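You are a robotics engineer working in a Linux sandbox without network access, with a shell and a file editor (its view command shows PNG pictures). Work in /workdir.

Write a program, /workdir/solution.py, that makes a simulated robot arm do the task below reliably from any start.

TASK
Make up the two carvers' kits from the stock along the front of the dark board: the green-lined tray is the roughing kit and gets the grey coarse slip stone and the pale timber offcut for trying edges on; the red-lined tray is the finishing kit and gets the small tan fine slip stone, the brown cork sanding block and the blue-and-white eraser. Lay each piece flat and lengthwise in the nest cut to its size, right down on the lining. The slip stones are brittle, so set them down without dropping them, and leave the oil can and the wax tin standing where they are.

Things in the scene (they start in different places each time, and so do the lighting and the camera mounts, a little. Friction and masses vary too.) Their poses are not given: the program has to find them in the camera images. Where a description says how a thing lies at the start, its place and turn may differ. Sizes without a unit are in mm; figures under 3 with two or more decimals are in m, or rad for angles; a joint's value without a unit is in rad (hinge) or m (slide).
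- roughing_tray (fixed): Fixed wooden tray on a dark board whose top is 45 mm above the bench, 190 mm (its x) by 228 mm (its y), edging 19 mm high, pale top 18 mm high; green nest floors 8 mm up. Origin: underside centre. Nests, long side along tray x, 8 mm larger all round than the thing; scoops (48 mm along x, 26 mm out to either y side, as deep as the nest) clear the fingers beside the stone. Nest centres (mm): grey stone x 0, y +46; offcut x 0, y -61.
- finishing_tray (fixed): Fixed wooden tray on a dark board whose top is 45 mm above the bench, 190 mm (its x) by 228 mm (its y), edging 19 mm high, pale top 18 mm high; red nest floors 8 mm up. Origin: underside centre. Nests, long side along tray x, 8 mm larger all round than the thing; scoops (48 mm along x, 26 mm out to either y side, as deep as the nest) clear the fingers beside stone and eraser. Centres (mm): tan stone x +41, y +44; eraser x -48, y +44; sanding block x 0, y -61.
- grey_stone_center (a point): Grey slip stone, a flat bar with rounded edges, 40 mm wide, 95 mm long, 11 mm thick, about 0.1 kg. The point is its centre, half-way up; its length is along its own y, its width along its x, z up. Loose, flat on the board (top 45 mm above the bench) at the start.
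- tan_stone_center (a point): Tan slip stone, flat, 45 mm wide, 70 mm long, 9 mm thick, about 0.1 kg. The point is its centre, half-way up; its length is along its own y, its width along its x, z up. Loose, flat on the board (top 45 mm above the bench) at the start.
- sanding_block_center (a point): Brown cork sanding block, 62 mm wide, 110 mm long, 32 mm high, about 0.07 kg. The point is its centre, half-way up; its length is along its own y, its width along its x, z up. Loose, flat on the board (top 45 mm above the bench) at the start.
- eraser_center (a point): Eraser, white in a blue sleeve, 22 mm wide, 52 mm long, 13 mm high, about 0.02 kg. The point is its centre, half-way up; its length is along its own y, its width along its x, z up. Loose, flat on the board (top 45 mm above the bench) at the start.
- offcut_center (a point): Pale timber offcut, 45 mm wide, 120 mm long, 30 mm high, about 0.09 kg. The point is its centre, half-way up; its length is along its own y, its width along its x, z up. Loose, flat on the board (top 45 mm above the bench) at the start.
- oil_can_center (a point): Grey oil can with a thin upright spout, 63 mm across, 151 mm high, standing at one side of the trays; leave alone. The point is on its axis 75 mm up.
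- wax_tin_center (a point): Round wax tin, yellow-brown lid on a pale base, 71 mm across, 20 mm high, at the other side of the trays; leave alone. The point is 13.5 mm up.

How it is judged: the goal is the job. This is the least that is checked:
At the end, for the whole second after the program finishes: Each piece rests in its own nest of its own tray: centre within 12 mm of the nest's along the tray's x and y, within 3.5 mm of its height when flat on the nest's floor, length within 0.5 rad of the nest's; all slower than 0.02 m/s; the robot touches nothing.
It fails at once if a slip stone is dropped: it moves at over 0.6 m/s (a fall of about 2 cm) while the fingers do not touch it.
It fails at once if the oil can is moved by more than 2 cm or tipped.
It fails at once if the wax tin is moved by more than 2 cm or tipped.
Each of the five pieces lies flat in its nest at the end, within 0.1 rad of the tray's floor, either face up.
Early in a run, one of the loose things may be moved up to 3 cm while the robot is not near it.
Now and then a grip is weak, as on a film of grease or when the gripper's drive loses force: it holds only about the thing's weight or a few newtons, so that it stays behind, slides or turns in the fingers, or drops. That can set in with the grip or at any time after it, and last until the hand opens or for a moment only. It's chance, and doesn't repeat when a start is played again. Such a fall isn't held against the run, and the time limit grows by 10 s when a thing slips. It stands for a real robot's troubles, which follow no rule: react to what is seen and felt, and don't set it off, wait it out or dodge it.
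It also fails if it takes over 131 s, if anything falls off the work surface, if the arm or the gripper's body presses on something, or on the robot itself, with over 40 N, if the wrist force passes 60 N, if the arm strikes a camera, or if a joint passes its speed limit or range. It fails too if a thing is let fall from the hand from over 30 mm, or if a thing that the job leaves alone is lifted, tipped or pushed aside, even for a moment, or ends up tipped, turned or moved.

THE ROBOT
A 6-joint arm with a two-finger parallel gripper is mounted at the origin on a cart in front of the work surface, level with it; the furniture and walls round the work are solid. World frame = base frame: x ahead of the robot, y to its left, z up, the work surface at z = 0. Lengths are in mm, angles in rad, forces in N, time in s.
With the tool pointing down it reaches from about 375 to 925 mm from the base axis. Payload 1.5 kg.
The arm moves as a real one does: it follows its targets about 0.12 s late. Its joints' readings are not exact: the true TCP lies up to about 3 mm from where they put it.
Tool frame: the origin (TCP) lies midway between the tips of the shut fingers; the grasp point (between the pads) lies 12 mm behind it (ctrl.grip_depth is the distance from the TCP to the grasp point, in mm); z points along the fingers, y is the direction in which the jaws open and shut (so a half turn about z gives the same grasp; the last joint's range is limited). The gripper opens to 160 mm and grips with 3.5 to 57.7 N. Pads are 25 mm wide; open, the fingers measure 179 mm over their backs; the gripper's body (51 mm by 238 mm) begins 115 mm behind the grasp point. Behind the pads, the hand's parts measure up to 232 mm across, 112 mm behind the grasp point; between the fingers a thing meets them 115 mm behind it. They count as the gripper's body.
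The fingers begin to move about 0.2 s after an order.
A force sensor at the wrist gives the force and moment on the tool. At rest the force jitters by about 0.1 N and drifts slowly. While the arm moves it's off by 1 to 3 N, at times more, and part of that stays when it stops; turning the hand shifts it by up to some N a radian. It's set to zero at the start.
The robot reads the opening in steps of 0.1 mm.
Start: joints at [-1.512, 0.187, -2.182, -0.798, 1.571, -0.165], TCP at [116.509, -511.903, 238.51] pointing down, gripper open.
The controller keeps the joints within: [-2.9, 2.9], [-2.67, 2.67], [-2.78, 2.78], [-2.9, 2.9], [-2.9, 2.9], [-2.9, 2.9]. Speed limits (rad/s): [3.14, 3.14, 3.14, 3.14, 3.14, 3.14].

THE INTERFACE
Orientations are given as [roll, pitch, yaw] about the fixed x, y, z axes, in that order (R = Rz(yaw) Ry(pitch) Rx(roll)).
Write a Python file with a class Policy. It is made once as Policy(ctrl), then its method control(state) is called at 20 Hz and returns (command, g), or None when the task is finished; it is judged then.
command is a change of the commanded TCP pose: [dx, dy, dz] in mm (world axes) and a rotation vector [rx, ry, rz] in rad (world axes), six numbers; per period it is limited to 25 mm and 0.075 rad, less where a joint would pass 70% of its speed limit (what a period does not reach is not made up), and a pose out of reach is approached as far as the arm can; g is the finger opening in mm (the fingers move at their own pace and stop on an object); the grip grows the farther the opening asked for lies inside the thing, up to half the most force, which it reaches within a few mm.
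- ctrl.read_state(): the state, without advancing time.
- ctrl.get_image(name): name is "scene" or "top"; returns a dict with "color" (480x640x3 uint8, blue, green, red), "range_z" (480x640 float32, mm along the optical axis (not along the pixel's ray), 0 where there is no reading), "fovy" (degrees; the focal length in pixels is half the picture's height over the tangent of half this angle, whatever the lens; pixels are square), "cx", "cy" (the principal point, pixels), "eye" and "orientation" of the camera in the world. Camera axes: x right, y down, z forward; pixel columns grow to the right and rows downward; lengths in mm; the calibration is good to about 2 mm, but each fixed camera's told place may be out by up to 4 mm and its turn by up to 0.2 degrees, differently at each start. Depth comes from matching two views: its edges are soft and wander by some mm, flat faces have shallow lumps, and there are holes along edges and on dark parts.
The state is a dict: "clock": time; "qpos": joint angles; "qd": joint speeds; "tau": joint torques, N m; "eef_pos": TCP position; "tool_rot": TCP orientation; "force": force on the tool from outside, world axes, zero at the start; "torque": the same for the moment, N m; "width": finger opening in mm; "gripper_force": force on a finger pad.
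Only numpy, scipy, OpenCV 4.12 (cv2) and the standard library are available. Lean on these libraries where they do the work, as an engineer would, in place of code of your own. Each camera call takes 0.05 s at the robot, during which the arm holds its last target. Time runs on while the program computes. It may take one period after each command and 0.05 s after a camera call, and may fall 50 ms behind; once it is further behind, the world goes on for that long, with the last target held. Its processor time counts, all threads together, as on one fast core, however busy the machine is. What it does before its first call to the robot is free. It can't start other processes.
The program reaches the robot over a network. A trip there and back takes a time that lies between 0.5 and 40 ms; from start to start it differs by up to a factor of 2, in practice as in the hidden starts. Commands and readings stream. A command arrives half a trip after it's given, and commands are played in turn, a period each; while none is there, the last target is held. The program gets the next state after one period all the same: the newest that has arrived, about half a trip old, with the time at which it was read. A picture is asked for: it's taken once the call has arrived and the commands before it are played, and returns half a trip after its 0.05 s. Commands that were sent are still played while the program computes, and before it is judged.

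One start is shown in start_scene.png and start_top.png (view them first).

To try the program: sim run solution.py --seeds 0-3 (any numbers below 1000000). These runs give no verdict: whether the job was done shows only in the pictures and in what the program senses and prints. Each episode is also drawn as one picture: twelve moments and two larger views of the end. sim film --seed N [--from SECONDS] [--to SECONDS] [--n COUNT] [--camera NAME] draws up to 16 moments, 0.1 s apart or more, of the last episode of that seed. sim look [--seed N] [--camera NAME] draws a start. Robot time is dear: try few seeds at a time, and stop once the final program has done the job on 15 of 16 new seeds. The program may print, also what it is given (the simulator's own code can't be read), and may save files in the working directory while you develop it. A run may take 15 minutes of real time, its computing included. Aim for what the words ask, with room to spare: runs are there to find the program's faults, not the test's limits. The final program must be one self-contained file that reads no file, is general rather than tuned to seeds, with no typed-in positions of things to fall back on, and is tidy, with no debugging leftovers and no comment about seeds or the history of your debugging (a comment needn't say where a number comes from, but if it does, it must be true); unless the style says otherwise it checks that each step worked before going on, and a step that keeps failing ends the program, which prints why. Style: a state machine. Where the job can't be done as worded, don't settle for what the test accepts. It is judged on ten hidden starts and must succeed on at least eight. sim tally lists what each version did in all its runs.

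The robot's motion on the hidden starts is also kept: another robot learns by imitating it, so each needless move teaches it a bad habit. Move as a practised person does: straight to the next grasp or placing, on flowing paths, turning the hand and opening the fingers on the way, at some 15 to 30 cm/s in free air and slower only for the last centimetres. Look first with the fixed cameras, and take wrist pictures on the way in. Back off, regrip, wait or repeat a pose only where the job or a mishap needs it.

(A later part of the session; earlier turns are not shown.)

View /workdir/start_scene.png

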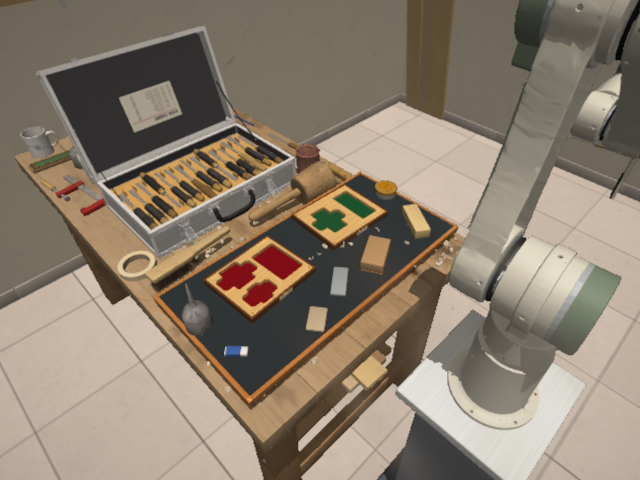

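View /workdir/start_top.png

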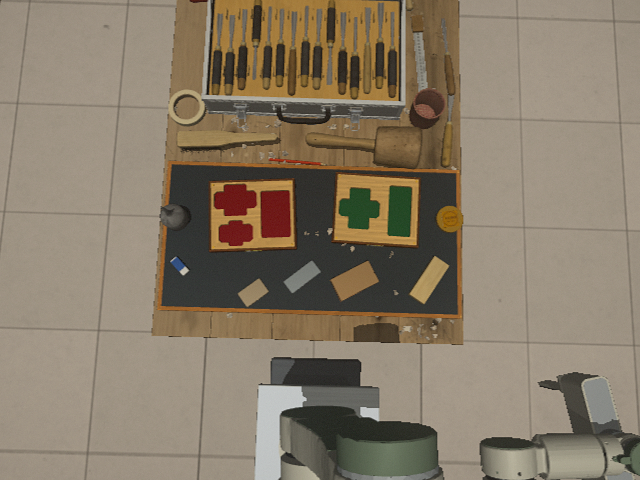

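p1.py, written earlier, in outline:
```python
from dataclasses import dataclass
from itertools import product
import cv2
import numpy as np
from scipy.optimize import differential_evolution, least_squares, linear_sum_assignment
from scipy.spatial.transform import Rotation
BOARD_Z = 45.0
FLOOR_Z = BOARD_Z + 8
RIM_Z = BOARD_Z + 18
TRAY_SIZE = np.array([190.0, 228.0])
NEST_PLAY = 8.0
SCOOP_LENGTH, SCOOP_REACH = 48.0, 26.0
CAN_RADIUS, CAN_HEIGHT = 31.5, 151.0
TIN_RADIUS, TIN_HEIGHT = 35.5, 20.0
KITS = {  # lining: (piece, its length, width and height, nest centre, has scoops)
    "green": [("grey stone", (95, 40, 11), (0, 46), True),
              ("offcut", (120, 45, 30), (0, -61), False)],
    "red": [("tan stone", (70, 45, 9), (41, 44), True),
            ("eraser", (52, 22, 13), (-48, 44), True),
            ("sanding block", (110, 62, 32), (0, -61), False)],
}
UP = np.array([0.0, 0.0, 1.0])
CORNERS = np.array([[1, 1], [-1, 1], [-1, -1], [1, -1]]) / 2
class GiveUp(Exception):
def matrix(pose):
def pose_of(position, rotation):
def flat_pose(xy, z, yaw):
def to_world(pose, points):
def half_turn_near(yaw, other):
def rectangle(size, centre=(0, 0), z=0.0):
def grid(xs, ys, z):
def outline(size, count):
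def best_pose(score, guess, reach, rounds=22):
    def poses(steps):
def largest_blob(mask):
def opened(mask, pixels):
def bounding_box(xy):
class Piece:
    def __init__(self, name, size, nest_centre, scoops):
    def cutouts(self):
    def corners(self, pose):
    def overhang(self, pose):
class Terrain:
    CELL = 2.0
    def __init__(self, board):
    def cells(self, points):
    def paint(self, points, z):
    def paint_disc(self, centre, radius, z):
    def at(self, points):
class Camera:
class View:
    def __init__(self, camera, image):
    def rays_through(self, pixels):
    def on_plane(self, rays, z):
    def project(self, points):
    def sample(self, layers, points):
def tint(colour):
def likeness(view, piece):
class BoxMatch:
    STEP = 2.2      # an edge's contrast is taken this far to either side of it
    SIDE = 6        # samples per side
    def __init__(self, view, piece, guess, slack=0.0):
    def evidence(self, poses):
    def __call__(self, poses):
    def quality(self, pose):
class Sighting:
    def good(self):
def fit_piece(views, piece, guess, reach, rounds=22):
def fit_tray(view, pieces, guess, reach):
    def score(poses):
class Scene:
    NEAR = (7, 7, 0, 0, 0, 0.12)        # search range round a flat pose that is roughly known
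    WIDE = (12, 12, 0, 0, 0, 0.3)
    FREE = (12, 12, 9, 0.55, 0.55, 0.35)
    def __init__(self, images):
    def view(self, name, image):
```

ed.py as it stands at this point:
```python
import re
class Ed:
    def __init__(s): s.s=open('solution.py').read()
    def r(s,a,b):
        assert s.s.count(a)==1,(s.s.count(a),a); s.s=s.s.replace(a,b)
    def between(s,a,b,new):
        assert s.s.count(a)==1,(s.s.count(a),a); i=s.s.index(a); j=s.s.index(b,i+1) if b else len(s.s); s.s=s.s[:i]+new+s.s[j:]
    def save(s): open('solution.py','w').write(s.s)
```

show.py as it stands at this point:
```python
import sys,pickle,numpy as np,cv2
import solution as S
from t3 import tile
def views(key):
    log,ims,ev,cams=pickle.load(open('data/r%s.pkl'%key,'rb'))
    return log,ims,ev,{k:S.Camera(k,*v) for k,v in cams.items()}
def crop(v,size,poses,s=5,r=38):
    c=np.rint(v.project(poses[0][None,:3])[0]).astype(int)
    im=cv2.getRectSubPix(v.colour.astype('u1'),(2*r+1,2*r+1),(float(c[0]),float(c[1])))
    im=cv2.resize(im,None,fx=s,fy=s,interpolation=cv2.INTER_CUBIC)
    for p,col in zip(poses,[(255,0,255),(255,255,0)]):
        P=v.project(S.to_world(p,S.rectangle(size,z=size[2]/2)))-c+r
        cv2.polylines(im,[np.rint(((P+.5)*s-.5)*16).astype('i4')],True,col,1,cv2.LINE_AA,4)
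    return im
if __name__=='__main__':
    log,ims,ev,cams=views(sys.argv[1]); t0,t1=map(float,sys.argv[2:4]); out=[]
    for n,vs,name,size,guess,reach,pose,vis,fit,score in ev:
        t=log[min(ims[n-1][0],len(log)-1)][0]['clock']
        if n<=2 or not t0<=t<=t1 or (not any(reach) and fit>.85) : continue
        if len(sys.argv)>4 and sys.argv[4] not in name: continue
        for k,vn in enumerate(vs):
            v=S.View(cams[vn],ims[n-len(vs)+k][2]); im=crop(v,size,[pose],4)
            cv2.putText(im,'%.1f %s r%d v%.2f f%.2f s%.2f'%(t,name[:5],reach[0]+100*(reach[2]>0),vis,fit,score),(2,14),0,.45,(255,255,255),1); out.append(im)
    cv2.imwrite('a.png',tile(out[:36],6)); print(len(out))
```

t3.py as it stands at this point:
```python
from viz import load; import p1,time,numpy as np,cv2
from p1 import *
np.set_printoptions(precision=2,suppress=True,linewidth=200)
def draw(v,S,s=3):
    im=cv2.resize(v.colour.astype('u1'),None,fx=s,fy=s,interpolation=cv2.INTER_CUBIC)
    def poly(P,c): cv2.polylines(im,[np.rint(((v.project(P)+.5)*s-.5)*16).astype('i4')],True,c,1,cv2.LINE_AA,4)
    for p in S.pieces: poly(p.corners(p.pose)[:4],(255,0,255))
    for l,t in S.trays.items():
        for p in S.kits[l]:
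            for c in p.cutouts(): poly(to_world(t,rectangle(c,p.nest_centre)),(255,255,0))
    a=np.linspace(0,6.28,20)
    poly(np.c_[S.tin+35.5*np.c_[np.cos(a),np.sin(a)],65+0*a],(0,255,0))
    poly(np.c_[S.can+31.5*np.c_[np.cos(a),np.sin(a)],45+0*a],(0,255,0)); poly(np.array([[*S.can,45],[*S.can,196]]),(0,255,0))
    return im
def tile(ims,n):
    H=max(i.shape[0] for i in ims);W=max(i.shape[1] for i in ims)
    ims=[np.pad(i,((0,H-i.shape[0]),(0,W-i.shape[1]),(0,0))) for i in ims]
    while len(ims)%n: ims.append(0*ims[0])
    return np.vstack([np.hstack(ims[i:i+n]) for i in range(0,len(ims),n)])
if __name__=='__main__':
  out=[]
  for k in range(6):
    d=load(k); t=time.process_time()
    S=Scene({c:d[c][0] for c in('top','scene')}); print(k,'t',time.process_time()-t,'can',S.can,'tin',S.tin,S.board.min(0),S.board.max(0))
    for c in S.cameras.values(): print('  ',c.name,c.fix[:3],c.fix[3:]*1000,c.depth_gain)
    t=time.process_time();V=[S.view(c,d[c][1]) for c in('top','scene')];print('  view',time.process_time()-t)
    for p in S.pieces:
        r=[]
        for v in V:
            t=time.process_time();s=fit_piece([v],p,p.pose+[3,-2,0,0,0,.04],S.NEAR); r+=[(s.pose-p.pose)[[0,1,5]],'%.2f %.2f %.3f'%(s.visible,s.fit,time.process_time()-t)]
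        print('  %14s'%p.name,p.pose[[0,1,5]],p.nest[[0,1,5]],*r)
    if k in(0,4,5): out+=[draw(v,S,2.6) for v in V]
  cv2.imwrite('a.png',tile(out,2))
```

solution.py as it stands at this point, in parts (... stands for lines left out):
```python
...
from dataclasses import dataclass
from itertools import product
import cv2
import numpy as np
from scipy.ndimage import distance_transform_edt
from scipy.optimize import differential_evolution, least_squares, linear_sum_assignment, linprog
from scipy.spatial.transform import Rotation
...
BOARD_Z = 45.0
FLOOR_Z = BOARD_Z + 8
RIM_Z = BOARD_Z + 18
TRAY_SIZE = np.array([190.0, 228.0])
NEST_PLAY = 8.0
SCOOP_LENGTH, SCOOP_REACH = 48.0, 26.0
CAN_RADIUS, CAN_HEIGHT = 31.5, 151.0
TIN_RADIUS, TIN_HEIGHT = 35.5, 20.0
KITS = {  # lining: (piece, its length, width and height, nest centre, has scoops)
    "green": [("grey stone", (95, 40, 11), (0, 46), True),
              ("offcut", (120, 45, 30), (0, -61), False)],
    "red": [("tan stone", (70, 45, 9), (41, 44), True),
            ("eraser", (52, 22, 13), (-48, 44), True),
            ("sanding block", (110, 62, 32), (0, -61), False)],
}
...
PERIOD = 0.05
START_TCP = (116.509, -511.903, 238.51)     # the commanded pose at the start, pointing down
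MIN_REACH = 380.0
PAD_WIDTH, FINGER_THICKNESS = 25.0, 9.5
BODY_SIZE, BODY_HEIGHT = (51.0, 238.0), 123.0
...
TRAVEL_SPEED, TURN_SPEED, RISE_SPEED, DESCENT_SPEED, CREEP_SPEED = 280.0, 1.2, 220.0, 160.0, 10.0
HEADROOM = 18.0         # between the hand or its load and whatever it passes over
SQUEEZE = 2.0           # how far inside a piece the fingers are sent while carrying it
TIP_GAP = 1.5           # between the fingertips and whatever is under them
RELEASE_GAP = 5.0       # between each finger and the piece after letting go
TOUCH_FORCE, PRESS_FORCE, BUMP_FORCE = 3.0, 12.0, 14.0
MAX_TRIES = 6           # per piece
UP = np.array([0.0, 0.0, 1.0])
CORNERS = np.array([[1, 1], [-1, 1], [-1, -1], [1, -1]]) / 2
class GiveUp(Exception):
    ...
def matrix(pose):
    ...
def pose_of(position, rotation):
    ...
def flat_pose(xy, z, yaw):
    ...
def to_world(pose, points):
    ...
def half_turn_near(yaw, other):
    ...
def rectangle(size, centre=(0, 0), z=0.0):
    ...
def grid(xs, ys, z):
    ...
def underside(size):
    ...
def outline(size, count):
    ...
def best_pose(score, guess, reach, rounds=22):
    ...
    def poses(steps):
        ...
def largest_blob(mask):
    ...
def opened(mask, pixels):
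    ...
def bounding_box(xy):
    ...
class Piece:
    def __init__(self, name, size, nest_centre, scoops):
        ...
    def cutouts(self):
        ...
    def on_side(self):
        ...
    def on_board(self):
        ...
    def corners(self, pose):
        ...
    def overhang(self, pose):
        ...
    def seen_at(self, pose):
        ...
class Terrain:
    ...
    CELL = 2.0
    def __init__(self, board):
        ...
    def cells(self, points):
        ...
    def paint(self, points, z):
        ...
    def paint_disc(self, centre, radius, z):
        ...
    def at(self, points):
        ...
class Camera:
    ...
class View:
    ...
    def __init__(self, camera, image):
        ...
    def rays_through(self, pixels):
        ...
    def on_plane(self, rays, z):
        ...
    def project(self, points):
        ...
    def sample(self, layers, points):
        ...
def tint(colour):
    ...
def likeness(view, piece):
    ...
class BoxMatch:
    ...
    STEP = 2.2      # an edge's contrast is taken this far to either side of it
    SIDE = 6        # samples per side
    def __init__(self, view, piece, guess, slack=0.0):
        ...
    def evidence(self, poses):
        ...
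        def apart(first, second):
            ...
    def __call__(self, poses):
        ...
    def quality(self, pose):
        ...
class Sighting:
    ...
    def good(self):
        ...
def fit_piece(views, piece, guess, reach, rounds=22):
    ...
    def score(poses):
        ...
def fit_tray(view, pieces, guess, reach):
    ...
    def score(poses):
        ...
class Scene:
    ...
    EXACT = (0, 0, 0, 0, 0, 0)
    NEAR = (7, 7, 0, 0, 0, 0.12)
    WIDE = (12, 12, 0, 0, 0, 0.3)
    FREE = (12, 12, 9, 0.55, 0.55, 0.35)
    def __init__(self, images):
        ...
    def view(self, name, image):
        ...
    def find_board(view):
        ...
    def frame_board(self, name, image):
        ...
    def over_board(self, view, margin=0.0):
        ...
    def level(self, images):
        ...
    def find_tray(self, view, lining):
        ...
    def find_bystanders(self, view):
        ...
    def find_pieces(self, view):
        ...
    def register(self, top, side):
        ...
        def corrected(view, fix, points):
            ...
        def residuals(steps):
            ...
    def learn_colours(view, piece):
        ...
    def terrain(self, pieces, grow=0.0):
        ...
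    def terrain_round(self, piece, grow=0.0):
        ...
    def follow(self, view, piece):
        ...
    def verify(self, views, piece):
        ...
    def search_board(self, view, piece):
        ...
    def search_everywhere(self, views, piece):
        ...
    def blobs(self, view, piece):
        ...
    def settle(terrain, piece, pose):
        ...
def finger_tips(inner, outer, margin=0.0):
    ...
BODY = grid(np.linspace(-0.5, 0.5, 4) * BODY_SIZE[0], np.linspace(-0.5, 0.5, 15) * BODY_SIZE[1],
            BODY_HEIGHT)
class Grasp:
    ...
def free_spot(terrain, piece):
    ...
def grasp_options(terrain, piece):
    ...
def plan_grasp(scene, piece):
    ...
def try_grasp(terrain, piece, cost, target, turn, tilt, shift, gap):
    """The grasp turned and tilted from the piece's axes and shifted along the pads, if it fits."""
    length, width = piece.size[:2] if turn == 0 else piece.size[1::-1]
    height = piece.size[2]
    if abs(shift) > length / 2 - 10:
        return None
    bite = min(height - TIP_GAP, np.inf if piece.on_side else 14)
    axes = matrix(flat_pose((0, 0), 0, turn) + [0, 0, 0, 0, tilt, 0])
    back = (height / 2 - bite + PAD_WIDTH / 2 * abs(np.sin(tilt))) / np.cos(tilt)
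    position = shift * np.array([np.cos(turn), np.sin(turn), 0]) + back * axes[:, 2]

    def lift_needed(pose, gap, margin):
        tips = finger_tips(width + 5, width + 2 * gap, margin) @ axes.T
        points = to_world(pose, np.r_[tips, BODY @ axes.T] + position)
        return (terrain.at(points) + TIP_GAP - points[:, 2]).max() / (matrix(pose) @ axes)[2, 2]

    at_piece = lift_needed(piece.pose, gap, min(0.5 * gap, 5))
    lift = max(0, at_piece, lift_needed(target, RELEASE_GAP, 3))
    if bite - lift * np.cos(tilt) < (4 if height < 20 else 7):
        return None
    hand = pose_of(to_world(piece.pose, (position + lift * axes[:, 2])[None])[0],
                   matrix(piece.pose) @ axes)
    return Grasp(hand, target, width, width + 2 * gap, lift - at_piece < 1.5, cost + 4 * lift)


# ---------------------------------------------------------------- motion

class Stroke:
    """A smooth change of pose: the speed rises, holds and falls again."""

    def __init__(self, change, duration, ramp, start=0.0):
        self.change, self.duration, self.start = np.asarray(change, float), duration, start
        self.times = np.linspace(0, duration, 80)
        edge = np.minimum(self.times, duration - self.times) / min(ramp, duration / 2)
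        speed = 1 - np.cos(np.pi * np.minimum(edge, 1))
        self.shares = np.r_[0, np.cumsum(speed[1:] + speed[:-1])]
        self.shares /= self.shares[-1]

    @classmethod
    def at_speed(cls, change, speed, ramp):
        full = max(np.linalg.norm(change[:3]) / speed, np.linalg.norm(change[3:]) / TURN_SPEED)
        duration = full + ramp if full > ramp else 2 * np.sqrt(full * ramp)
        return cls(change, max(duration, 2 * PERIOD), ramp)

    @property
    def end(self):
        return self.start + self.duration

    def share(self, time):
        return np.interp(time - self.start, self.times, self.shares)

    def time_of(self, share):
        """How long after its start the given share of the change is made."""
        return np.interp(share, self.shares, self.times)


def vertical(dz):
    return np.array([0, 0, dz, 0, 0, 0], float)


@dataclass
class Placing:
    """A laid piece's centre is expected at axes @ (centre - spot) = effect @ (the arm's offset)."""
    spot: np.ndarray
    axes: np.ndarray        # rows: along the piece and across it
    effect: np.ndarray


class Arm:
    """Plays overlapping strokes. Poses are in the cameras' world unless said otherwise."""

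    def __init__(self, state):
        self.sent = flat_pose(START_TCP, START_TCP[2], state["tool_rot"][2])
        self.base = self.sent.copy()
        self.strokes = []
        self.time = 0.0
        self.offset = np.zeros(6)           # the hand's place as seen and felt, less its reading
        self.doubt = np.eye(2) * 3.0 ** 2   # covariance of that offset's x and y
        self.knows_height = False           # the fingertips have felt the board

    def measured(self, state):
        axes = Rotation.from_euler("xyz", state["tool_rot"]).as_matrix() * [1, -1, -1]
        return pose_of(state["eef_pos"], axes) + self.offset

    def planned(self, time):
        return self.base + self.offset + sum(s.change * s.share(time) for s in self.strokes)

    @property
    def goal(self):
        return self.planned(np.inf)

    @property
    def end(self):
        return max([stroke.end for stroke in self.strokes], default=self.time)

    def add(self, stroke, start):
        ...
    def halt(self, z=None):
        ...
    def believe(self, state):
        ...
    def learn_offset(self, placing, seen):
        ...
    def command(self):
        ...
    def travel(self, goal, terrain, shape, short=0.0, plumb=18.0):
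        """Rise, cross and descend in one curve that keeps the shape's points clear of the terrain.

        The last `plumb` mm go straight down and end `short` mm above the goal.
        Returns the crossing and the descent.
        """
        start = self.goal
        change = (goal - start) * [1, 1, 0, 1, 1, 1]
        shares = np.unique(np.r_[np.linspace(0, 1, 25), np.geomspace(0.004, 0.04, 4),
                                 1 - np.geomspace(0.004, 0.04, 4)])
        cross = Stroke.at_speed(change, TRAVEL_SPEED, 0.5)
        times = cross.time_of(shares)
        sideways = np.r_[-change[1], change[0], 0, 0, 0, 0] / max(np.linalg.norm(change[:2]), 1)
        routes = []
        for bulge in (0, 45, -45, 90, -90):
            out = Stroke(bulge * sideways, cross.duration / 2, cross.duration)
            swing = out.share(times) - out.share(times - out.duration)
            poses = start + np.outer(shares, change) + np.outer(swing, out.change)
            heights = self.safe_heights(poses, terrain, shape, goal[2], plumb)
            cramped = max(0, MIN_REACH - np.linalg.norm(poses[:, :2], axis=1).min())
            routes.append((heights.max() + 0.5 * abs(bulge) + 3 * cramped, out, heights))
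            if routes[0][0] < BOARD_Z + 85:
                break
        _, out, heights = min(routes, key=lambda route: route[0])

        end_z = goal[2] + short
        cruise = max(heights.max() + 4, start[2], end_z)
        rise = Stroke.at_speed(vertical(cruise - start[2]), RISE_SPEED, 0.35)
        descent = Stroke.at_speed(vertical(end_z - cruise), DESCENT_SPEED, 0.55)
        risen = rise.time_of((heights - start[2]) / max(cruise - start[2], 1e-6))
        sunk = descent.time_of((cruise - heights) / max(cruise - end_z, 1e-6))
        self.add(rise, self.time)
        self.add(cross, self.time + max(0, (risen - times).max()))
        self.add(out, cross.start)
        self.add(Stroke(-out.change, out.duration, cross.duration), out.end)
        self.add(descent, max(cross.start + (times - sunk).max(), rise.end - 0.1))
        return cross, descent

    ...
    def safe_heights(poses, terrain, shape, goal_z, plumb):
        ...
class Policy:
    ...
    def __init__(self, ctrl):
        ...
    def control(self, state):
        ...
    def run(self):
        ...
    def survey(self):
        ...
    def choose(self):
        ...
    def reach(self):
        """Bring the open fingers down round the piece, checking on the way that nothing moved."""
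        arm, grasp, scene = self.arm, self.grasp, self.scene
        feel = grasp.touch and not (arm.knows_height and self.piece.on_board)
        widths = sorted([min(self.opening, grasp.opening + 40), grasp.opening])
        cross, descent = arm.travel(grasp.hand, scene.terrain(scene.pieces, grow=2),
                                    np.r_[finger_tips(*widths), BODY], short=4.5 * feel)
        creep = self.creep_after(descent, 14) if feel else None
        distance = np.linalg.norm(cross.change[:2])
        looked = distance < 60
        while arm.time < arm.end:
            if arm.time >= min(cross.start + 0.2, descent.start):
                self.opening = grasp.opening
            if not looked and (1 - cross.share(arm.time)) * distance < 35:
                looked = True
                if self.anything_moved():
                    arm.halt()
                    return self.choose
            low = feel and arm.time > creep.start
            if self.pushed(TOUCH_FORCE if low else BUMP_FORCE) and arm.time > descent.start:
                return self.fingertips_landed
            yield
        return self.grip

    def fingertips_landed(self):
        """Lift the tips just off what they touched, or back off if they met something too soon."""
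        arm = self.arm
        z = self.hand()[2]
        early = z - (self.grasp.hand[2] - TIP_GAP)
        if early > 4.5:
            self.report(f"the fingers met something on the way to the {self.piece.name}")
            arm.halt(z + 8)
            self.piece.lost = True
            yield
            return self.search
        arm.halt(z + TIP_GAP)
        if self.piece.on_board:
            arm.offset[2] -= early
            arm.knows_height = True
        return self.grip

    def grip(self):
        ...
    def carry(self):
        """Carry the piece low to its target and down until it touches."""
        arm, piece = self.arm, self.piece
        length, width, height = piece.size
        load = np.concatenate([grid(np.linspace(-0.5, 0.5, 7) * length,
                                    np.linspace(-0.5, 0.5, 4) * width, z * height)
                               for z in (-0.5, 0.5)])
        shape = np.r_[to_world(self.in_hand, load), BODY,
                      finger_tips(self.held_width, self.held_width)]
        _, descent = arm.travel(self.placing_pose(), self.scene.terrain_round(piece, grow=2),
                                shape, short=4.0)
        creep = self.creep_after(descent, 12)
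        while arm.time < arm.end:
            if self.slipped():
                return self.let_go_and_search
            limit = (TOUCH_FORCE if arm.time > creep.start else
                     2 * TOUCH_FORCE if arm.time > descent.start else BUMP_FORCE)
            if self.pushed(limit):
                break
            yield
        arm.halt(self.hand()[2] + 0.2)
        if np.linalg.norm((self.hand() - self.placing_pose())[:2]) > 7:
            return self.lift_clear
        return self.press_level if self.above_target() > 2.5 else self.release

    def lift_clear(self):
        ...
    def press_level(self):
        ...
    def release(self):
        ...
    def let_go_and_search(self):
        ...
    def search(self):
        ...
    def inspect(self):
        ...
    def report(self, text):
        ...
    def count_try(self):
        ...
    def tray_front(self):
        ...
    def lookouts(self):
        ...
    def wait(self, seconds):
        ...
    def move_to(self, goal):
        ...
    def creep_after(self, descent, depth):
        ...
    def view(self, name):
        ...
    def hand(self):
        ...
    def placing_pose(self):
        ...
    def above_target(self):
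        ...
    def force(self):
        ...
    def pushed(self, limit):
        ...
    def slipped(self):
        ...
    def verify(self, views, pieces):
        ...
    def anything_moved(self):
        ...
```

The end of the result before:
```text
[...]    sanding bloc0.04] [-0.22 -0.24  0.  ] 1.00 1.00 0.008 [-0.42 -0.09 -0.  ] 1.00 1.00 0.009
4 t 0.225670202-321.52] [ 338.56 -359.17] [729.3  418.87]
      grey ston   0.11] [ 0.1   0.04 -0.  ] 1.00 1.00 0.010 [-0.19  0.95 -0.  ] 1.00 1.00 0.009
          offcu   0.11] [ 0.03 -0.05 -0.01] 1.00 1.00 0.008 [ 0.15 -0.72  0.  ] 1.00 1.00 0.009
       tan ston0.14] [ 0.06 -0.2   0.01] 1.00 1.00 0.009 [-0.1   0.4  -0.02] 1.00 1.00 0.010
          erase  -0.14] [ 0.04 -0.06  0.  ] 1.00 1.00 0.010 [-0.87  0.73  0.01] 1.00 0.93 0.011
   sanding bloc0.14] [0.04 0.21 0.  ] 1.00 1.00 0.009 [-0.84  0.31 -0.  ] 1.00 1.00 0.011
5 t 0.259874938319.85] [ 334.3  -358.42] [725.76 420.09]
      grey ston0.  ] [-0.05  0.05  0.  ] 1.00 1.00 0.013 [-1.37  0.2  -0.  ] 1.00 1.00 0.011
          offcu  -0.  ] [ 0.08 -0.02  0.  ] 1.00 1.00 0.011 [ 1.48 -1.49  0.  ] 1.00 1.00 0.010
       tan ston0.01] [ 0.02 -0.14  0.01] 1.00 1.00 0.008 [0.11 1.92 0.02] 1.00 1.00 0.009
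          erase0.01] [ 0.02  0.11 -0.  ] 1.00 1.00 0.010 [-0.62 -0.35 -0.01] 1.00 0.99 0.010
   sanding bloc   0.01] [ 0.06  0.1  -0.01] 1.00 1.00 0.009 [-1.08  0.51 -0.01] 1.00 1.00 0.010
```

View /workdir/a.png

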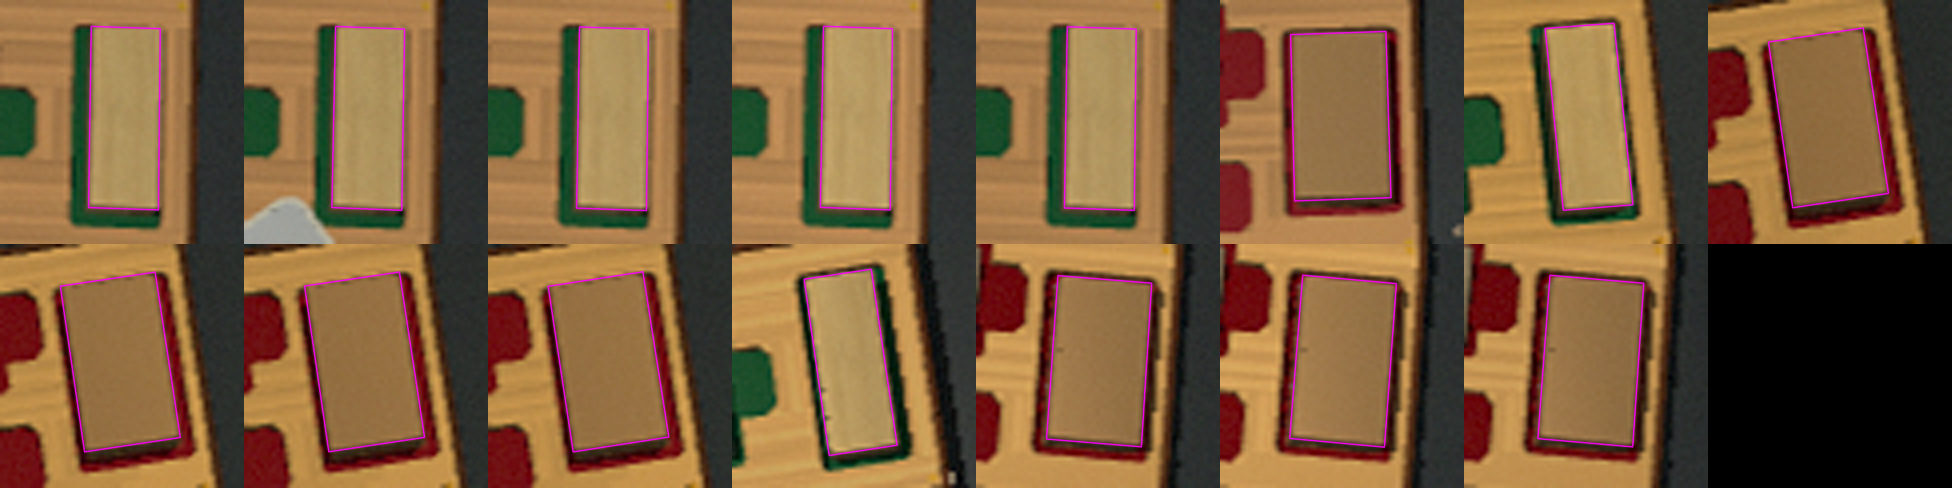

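```bash
cd /workdir; sed -i 's/import p1,time/import time/; s/from p1 import/from solution import/' t3.py; python3 - <<'E'
from ed import Ed
e=Ed()
e.r('''    @property
    def end(self):
        return self.start + self.duration
''','''    @classmethod
    def landing(cls, drop):
        """A descent that slows down well before its last centimetre."""
        tail = min(9.0, drop / 2)
        stroke = cls.at_speed(vertical(tail - drop), DESCENT_SPEED, 0.45)
        if drop > 1:
            ease = cls(vertical(-tail), 0.6, 0.25, start=max(stroke.duration - 0.3, 0))
            times = np.linspace(0, ease.end, 80)
            stroke.shares = ((drop - tail) * stroke.share(times) + tail * ease.share(times)) / drop
            stroke.times, stroke.duration = times, ease.end
        stroke.change = vertical(-drop)
        return stroke

    @property
    def end(self):
        return self.start + self.duration
''')
e.r("descent = Stroke.at_speed(vertical(end_z - cruise), DESCENT_SPEED, 0.55)","descent = Stroke.landing(cruise - end_z)")
e.r("shape, short=4.0)","shape, short=3.0)")
e.r("creep = self.creep_after(descent, 12)\n        while arm.time < arm.end:","creep = self.creep_after(descent, 5.5)\n        while arm.time < arm.end + 0.15:")
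e.r("short=4.5 * feel","short=4.0 * feel")
e.r('''            limit = (TOUCH_FORCE if arm.time > creep.start else
                     2 * TOUCH_FORCE if arm.time > descent.start else BUMP_FORCE)
            if self.pushed(limit):
                break
            yield
        arm.halt(self.hand()[2] + 0.2)
''','''            limit = (TOUCH_FORCE if arm.time > creep.start - 0.15 else
                     2 * TOUCH_FORCE if arm.time > descent.start else BUMP_FORCE)
            if self.pushed(limit):
                break
            yield
        arm.halt(self.hand()[2] + 0.2)
''')
e.r('''    def fingertips_landed(self):''','''    def fingertips_landed(self):''')
e.save()
open('dev3.py','w').write(open('dev.py').read()+'''
import zlib
_e=Policy.enter
def enter(s):
    if not hasattr(s,'rng'):
        s.rng=np.random.default_rng(int(time.time()*1e3)%2**31+os.getpid()); s.done=set(); s.drop=None; s.n=0
    if s.name=='carry' and s.piece.name not in s.done and s.n<3 and s.rng.random()<PROB:
        s.done.add(s.piece.name); s.n+=1
        if s.rng.random()<PDROP: s.drop=s.rng.uniform(.15,1.0); s.p0=s.arm.goal[:2].copy(); s.fired=False
        else:
            a=s.rng.integers(4); d=[(12,0),(-12,0),(0,12),(0,-12)][a]; s.in_hand[:2]+=d; s.noplace=True; print('  INJECT shift',d)
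    if s.name in('let_go_and_search','release'): s.drop=None
    if s.name=='choose' and getattr(s,'noplace',False): s.piece.placing=None; s.noplace=False
    _e(s)
def tweak(s,c):
    if s.name=='carry' and getattr(s,'drop',None):
        tot=np.linalg.norm(s.grasp.target[:2]-s.p0); f=np.linalg.norm(s.arm.planned(s.arm.time+.12)[:2]-s.p0)/tot
        if not s.fired and f>s.drop*.97: s.fired=True; s.k=3; print('  INJECT drop',s.piece.name,'%.2f'%s.drop,'t %.1f'%s.state['clock'])
        if s.fired and s.k>0: s.k-=1; return c[0],s.held_width+5
    return c
Policy.enter=enter; Policy.tweak=tweak
PROB=.8; PDROP=.7
''')
E
python3 t3.py | grep -v "^   \(top\|scene\)\|view" | cut -c1-15,60-; sim run dev3.py --seeds 3-5
```

```text
0 t 0.291567048 337.34 -354.28] [727.14 424.01]
      grey ston07] [-0.12  0.02  0.  ] 1.00 1.00 0.011 [-1.66 -0.2  -0.  ] 1.00 1.00 0.012
          offcu    0.07] [0.08 0.01 0.  ] 1.00 1.00 0.010 [ 0.15  0.52 -0.01] 1.00 1.00 0.012
       tan ston14] [-0.18 -0.05  0.  ] 1.00 1.00 0.012 [-0.53  0.53 -0.01] 1.00 1.00 0.011
          erase14] [-0.03  0.2   0.  ] 1.00 1.00 0.011 [-0.02  0.41 -0.06] 1.00 1.00 0.010
   sanding bloc 0.14] [-0.08 -0.11  0.  ] 1.00 1.00 0.011 [ 0.07  0.81 -0.01] 1.00 1.00 0.011
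1 t 0.27398355521.55] [ 343.36 -358.66] [734.77 421.82]
      grey ston13] [ 0.07  0.04 -0.  ] 1.00 1.00 0.012 [-0.76  0.43  0.  ] 1.00 1.00 0.011
          offcu13] [ 0.29 -0.57  0.  ] 0.90 1.00 0.011 [-0.18 -0.65  0.01] 1.00 1.00 0.011
       tan ston-0.12] [-0.04 -0.16 -0.01] 1.00 1.00 0.011 [-0.31  0.45 -0.01] 1.00 1.00 0.012
          erase-0.12] [-0.18 -0.18  0.  ] 1.00 1.00 0.011 [-0.28  1.93 -0.08] 1.00 0.93 0.012
   sanding bloc-0.12] [ 0.01 -0.2   0.  ] 1.00 1.00 0.010 [-0.71  0.34  0.01] 1.00 1.00 0.010
2 t 0.24795625529.89] [ 339.1 -364.4] [731.28 417.61]
      grey ston03] [-0.06 -0.11 -0.  ] 1.00 1.00 0.012 [0.11 0.22 0.  ] 1.00 1.00 0.012
          offcu03] [ 0.07 -0.04 -0.  ] 1.00 1.00 0.011 [-0.06  0.48 -0.01] 1.00 1.00 0.011
       tan ston06] [-0.11 -0.    0.01] 1.00 1.00 0.010 [-1.35  0.53 -0.01] 1.00 1.00 0.011
          erase06] [-0.02  0.22  0.  ] 1.00 1.00 0.012 [0.06 1.53 0.01] 1.00 1.00 0.009
   sanding bloc    0.06] [0.1  0.14 0.  ] 1.00 1.00 0.011 [-0.27  0.3   0.  ] 1.00 1.00 0.011
3 t 0.29153805785.3 ] [ 341.98 -360.24] [734.44 421.34]
      grey ston04] [-0.02 -0.15  0.01] 1.00 1.00 0.013 [-0.83  0.12  0.01] 1.00 1.00 0.009
          offcu   -0.04] [ 0.16 -0.05 -0.  ] 1.00 1.00 0.013 [ 0.49  0.67 -0.01] 0.74 1.00 0.011
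       tan ston04] [-0.04 -0.03 -0.  ] 1.00 1.00 0.010 [ 0.08 -0.5   0.01] 1.00 1.00 0.009
          erase04] [0.01 0.03 0.  ] 1.00 1.00 0.011 [ 1.9  -2.83  0.01] 1.00 1.00 0.016
   sanding bloc04] [ 0.22 -0.18 -0.  ] 1.00 1.00 0.009 [-0.33 -0.07  0.  ] 1.00 1.00 0.009
4 t 0.25659410121.47] [ 338.56 -359.17] [729.3  418.87]
      grey ston 0.11] [-0.33  0.03 -0.03] 1.00 1.00 0.012 [ 0.01  0.55 -0.02] 1.00 1.00 0.011
          offcu 0.11] [-0.17  0.2  -0.  ] 1.00 1.00 0.011 [-0.42 -0.59  0.  ] 1.00 1.00 0.010
       tan ston14] [0.06 0.06 0.01] 1.00 1.00 0.010 [-0.2   0.48 -0.01] 1.00 1.00 0.009
          erase-0.14] [-0.22 -0.21 -0.  ] 1.00 1.00 0.012 [-1.6   1.44 -0.  ] 1.00 0.94 0.011
   sanding bloc14] [-0.07  0.02  0.01] 1.00 1.00 0.012 [-0.82 -0.05  0.  ] 1.00 1.00 0.013
5 t 0.2725725739.82] [ 334.3  -358.42] [725.76 420.09]
      grey ston  ] [ 0.11 -0.02 -0.  ] 1.00 1.00 0.012 [-1.22  0.12  0.01] 1.00 1.00 0.010
          offcu-0.  ] [-0.1  -0.01  0.  ] 1.00 1.00 0.010 [ 1.22 -0.89  0.01] 1.00 1.00 0.012
       tan ston01] [ 0.1  0.  -0. ] 1.00 1.00 0.011 [-0.08  1.72  0.02] 1.00 1.00 0.012
          erase01] [0.16 0.2  0.  ] 1.00 1.00 0.011 [-0.11  0.31  0.03] 1.00 1.00 0.010
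   sanding bloc 0.01] [-0.06 -0.27 -0.  ] 1.00 1.00 0.010 [-0.96  0.5  -0.02] 1.00 1.00 0.012
seed 3: stopped at 61.79 s: the program stopped with an error, or used up its computing time (61.79 s, 1.48 s of it while the program computed)
  peaks (forces smoothed over 0.04 s; joint_speed as a share of its limit): {'wrist_N': 30.86, 'joint_speed': 0.41}
  printed:
    Traceback (most recent call last):
      File "/workdir/dev3.py", line 40, in control
        pickle.dump((s.log,s.ims,s.ev,{k:(c.fix,c.depth_gain,c.window) for k,c in s.scene.cameras.items()} if s.scene else None),open('/workdir/data/r%s.pkl'%key,'wb'))
        ~~~~~~~~~~~^^^^^^^^^^^^^^^^^^^^^^^^^^^^^^^^^^^^^^^^^^^^^^^^^^^^^^^^^^^^^^^^^^^^^^^^^^^^^^^^^^^^^^^^^^^^^^^^^^^^^^^^^^^^^^^^^^^^^^^^^^^^^^^^^^^^^^^^^^^^^^^^^^^^^
    OSError: [Errno 27] File too large
    0.0 reach sanding block [ 410.24 -210.24   63.      0.      0.     -1.44] cost 0 open 88 
          held 62.4 F 28.8 inhand [-0.2 -0.  -2.3] offz 0.0
      INJECT drop sanding block 0.43 t 4.0
    4.5 s: the sanding block slipped from the fingers
    4.8 search
    7.8 reach grey stone [406.16  65.77  46.5    0.     0.     0.54] cost 0 open 66 
          held 39.8 F 28.8 inhand [ 0.3 -0.   4.3] offz 0.0
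          12.8 early -0.7 F 28.8
    13.0 reach tan stone [424.99 344.99  46.5    0.     0.     1.17] cost 0 open 71 
          seen grey stone err [ 1.2 -1.8] off [ 0.2 -1.6  0. ] vis 1.00 fit 1.00
          held 44.6 F 28.9 inhand [1.1 0.  2.8] offz 0.0
      INJECT drop tan stone 0.91 t 17.3
    17.8 s: the tan stone slipped from the fingers
    18.0 search
    19.5 reach eraser [444.16 -56.24  46.5    0.     0.     0.97] cost 0 open 48 
          held 21.2 F 28.8 inhand [-0.2  0.   4.6] offz 0.0
      INJECT drop eraser 0.92 t 22.6
    23.1 s: the eraser slipped from the fingers
    23.3 search
    25.0 reach offcut [407.15 182.82  61.     0.     0.     1.45] cost 0 open 71 
          held 44.9 F 28.8 inhand [-0.1  0.  -1.3] offz 0.0
          30.5 early -0.5 F 28.8
    30.8 reach tan stone [609.3   -1.86  65.     0.     0.     0.07] cost 0 open 71 
          seen offcut err [ 0.3 -0.3] off [ 0.3 -1.7  0. ] vis 0.79 fit 1.00
    34.1 s: the fingers closed to 50.5 mm on the tan stone
    34.4 search
    35.9 reach sanding block [ 485.22 -185.58   76.95    0.19   -0.18   -0.72] cost 0 open 88 
          held 62.4 F 28.8 inhand [-0.4 -0.  -2.3] offz 0.0
          40.5 early -0.6 F 28.8
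    40.8 reach tan stone [609.37  -0.93  65.     0.     0.     0.03] cost 0 open 71 
    44.1 s: the fingers closed to 50.7 mm on the tan stone
    44.3 search
    45.8 reach tan stone [608.42  -1.32  65.    -0.    -0.     0.08] cost 0 open 71 
    49.4 s: the fingers closed to 50.5 mm on the tan stone
    49.6 search
    51.1 reach tan stone [608.35  -0.52  65.     0.     0.     0.05] cost 0 open 71 
    54.7 s: the fingers closed to 50.5 mm on the tan stone
    54.9 search
    56.4 reach tan stone [606.93  -1.01  65.     0.     0.     0.06] cost 0 open 71 
    60.0 s: the fingers closed to 50.5 mm on the tan stone
    60.2 search
    61.7 s: giving up the tan stone is not in its nest after 6 tries
    KEY 32339 [('grey', [1.43, -1.36, -0.0]), ('offc', [0.6, -0.06, -0.01]), ('tan ', [-28.97, 41.14, -0.01]), ('eras', [-12.31, -1.62, -0.05]), ('sand', [-0.87, -0.86, -0.0])]
seed 4: ran (44.48 s, 1.07 s of it while the program computed)
  peaks (forces smoothed over 0.04 s; joint_speed as a share of its limit): {'wrist_N': 19.49, 'joint_speed': 0.4}
  printed:
    0.0 reach offcut [ 434.92 -247.44   61.      0.      0.     -0.81] cost 0 open 71 
          held 44.9 F 28.9 inhand [-0.4 -0.  -1.4] offz 0.0
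      INJECT drop offcut 0.90 t 4.9
    5.4 s: the offcut slipped from the fingers
    5.6 search
    7.0 reach eraser [407.9  309.47  46.5    0.     0.     0.83] cost 0 open 48 
    8.1 s: the grey stone has moved
    8.1 reach eraser [407.9  309.47  46.5    0.     0.     0.83] cost 0 open 48 
          held 21.2 F 28.8 inhand [ 0.3 -0.   5.4] offz 0.4
      INJECT drop eraser 0.78 t 11.4
    11.9 s: the eraser slipped from the fingers
    12.1 search
    13.8 reach eraser [513.44  43.48  46.5    0.     0.     0.24] cost 0 open 48 
          held 21.2 F 28.9 inhand [-0.2  0.   4.7] offz 0.4
          18.1 early -0.2 F 28.9
    18.3 reach sanding block [417.41   3.78  63.     0.     0.    -0.01] cost 0 open 88 
          seen eraser err [-1.2 -0.4] off [-0.1 -0.1  0.4] vis 1.00 fit 1.00
      INJECT shift (0, -12)
          held 62.4 F 28.9 inhand [ -0.2 -12.   -2.3] offz 0.4
          22.2 early 9.1 F 28.9
    22.2 s: the sanding block touched 9 mm early
          22.3 early 9.2 F 28.9
    22.5 reach tan stone [433.02 -77.64  46.5    0.     0.    -0.12] cost 0 open 71 
    24.4 s: the sanding block is not down in its nest
          held 44.6 F 28.8 inhand [-0.3 -0.   2.7] offz 0.4
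          27.0 early -0.6 F 28.9
    27.2 reach sanding block [ 603.38 -175.69   75.95    0.18   -0.      0.  ] cost 0 open 88 
          seen tan stone err [-0.7  0.2] off [-0.2 -0.1  0.4] vis 0.77 fit 1.00
          held 62.4 F 28.8 inhand [0.4 0.  1.4] offz 0.4
          31.7 early -0.6 F 28.9
    31.9 reach offcut [587.32 136.85  79.5    0.     0.     0.04] cost 0 open 71 
          held 44.9 F 28.8 inhand [-0.3  0.  -1.4] offz 0.4
          36.1 early 0.5 F 28.8
    36.4 reach grey stone [378.   197.51  51.67   0.     0.3    0.96] cost 22 open 66 
          held 39.3 F 28.8 inhand [-5.9  0.  -3.4] offz 0.4
          41.1 early 0.2 F 28.9
          seen grey stone err [-1.5 -0.3] off [-1.6  0.1  0.4] vis 1.00 fit 1.00
    42.9 s: both kits are made up
    KEY 32516 [('grey', [-1.25, -0.23, 0.01]), ('offc', [-0.46, -0.04, -0.0]), ('tan ', [-0.12, -0.53, -0.0]), ('eras', [-1.27, -0.0, 0.02]), ('sand', [-0.4, 0.45, -0.01])]
seed 5: ran (54.56 s, 0.96 s of it while the program computed)
  peaks (forces smoothed over 0.04 s; joint_speed as a share of its limit): {'wrist_N': 14.45, 'joint_speed': 0.67}
  printed:
    0.0 reach grey stone [ 434.82 -218.52   46.5     0.      0.     -0.06] cost 0 open 66 
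          held 39.8 F 28.8 inhand [-0.2  0.   4.2] offz 0.3
      INJECT drop grey stone 0.42 t 4.4
    4.9 s: the grey stone slipped from the fingers
    5.1 search
    8.2 reach tan stone [449.51 171.69  46.5    0.     0.    -1.27] cost 0 open 71 
      INJECT shift (0, 12)
          held 44.6 F 28.9 inhand [-0.  12.   2.8] offz 0.3
          12.6 early 8.9 F 28.9
    12.6 s: the tan stone touched 9 mm early
          12.6 early 8.9 F 28.9
    12.8 reach offcut [411.67  74.92  61.     0.     0.     0.06] cost 0 open 71 
    15.1 s: the tan stone is not down in its nest
          held 44.9 F 28.8 inhand [-0.3 -0.  -1.3] offz 0.3
      INJECT drop offcut 0.89 t 16.6
    17.1 s: the offcut slipped from the fingers
    17.3 search
    18.7 reach eraser [ 427.09 -109.09   46.5     0.      0.     -0.79] cost 0 open 48 
          held 21.2 F 28.8 inhand [-0.2 -0.   4.8] offz 0.3
          23.8 early -0.6 F 28.8
    24.0 reach sanding block [396.87 339.61  63.     0.     0.    -1.64] cost 0 open 88 
          seen eraser err [-0.4 -0.3] off [-0.2 -0.3  0.3] vis 1.00 fit 1.00
          held 62.4 F 28.8 inhand [ 0.1  0.  -2.3] offz 0.3
          29.5 early -0.2 F 28.8
    29.7 reach offcut [ 595.59 -151.75   85.21   -0.07    0.13    0.02] cost 0 open 71 
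          seen sanding block err [-0.1 -0.3] off [-0.2 -0.4  0.3] vis 1.00 fit 0.96
          held 45.5 F 28.4 inhand [-0.2  0.  -1.3] offz 0.3
          33.9 early 2.3 F 28.4
    34.1 reach grey stone [ 502.62 -150.45   62.26    0.08   -0.32   -0.12] cost 0 open 66 
          held 41.8 F 27.0 inhand [-1.7  0.   4.2] offz 0.3
          38.6 early -0.8 F 26.9
    38.8 reach tan stone [662.87 184.98  67.16   0.    -0.04   1.42] cost 125 open 96 RESTAGE
          held 69.5 F 28.8 inhand [ 5.9  0.  -1.7] offz 0.3
          44.0 early 2.7 F 28.9
    44.0 s: the tan stone touched 3 mm early
          44.4 early 1.9 F 28.9
    44.7 search
    46.3 reach tan stone [673.29 335.98  46.5    0.     0.    -0.15] cost 0 open 71 
          held 44.6 F 28.9 inhand [-1.7 -0.   2.3] offz 0.3
          51.2 early 0.1 F 28.9
          seen tan stone err [-1.1 -0.3] off [-0.1 -0.6  0.3] vis 1.00 fit 1.00
    53.0 s: both kits are made up
    KEY 29895 [('grey', [-1.01, -0.12, -0.12]), ('offc', [-0.54, 1.17, -0.0]), ('tan ', [1.46, -0.09, -0.0]), ('eras', [-0.83, -0.06, 0.02]), ('sand', [-0.17, -0.16, -0.01])]
seed 3 drawn, picture: /workdir/pics/film_14_3.png
seed 4 drawn, picture: /workdir/pics/film_14_4.png
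seed 5 drawn, picture: /workdir/pics/film_14_5.png
3 run
```

View /workdir/pics/film_14_3.png

```bash
cd /workdir; ulimit -a | grep file; ls -la data; sim film --seed 3 --from 32.5 --to 36 --n 8 --camera scene; python3 show.py 29895 4 16
```

View /workdir/a.png

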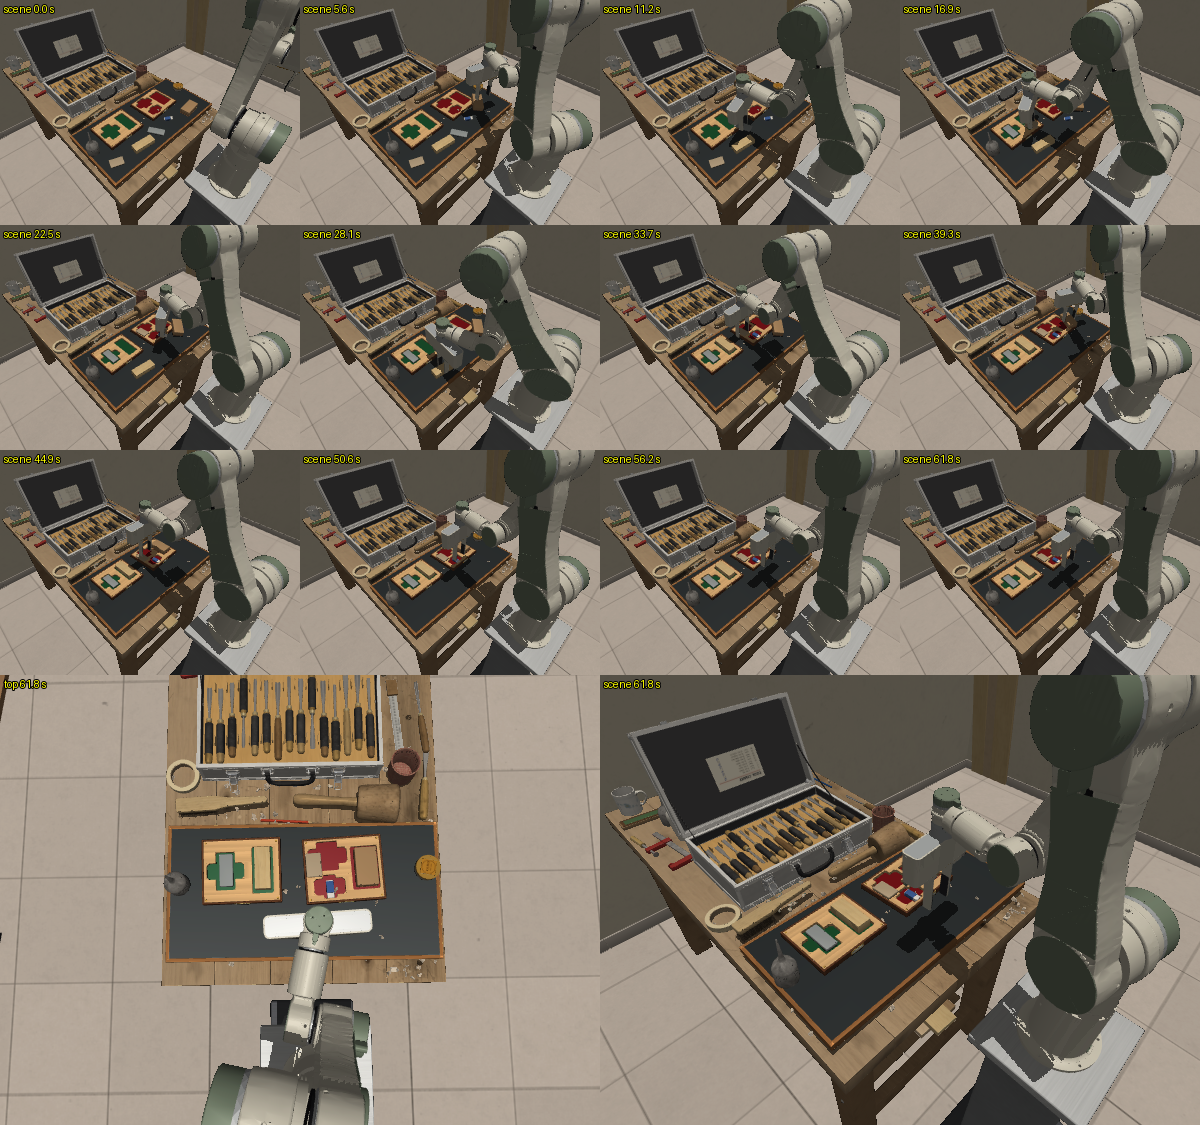

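```text
core file size              (blocks, -c) 0
file size                   (blocks, -f) unlimited
open files                          (-n) 20000
file locks                          (-x) unlimited
total 309164
drwxr-xr-x 2 agent agent     4096 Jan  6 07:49 .
drwxr-xr-x 4 agent agent     4096 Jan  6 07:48 ..
-rw-r--r-- 1 agent agent 10754067 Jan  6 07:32 g0_891.pkl
-rw-r--r-- 1 agent agent 10754067 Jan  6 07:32 g1_892.pkl
-rw-r--r-- 1 agent agent 10754067 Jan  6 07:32 g2_894.pkl
-rw-r--r-- 1 agent agent 10754067 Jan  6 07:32 g3_887.pkl
-rw-r--r-- 1 agent agent 10754067 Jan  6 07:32 g4_929.pkl
-rw-r--r-- 1 agent agent 10754067 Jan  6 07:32 g5_926.pkl
-rw-r--r-- 1 agent agent 54392690 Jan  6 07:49 r29895.pkl
-rw-r--r-- 1 agent agent 28297020 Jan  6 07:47 r30790.pkl
-rw-r--r-- 1 agent agent 28267633 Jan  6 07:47 r32113.pkl
-rw-r--r-- 1 agent agent 28294765 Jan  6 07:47 r32338.pkl
-rw-r--r-- 1 agent agent 67108864 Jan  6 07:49 r32339.pkl
-rw-r--r-- 1 agent agent 45670104 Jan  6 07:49 r32516.pkl
picture: /workdir/pics/part_0_3.png
21
```

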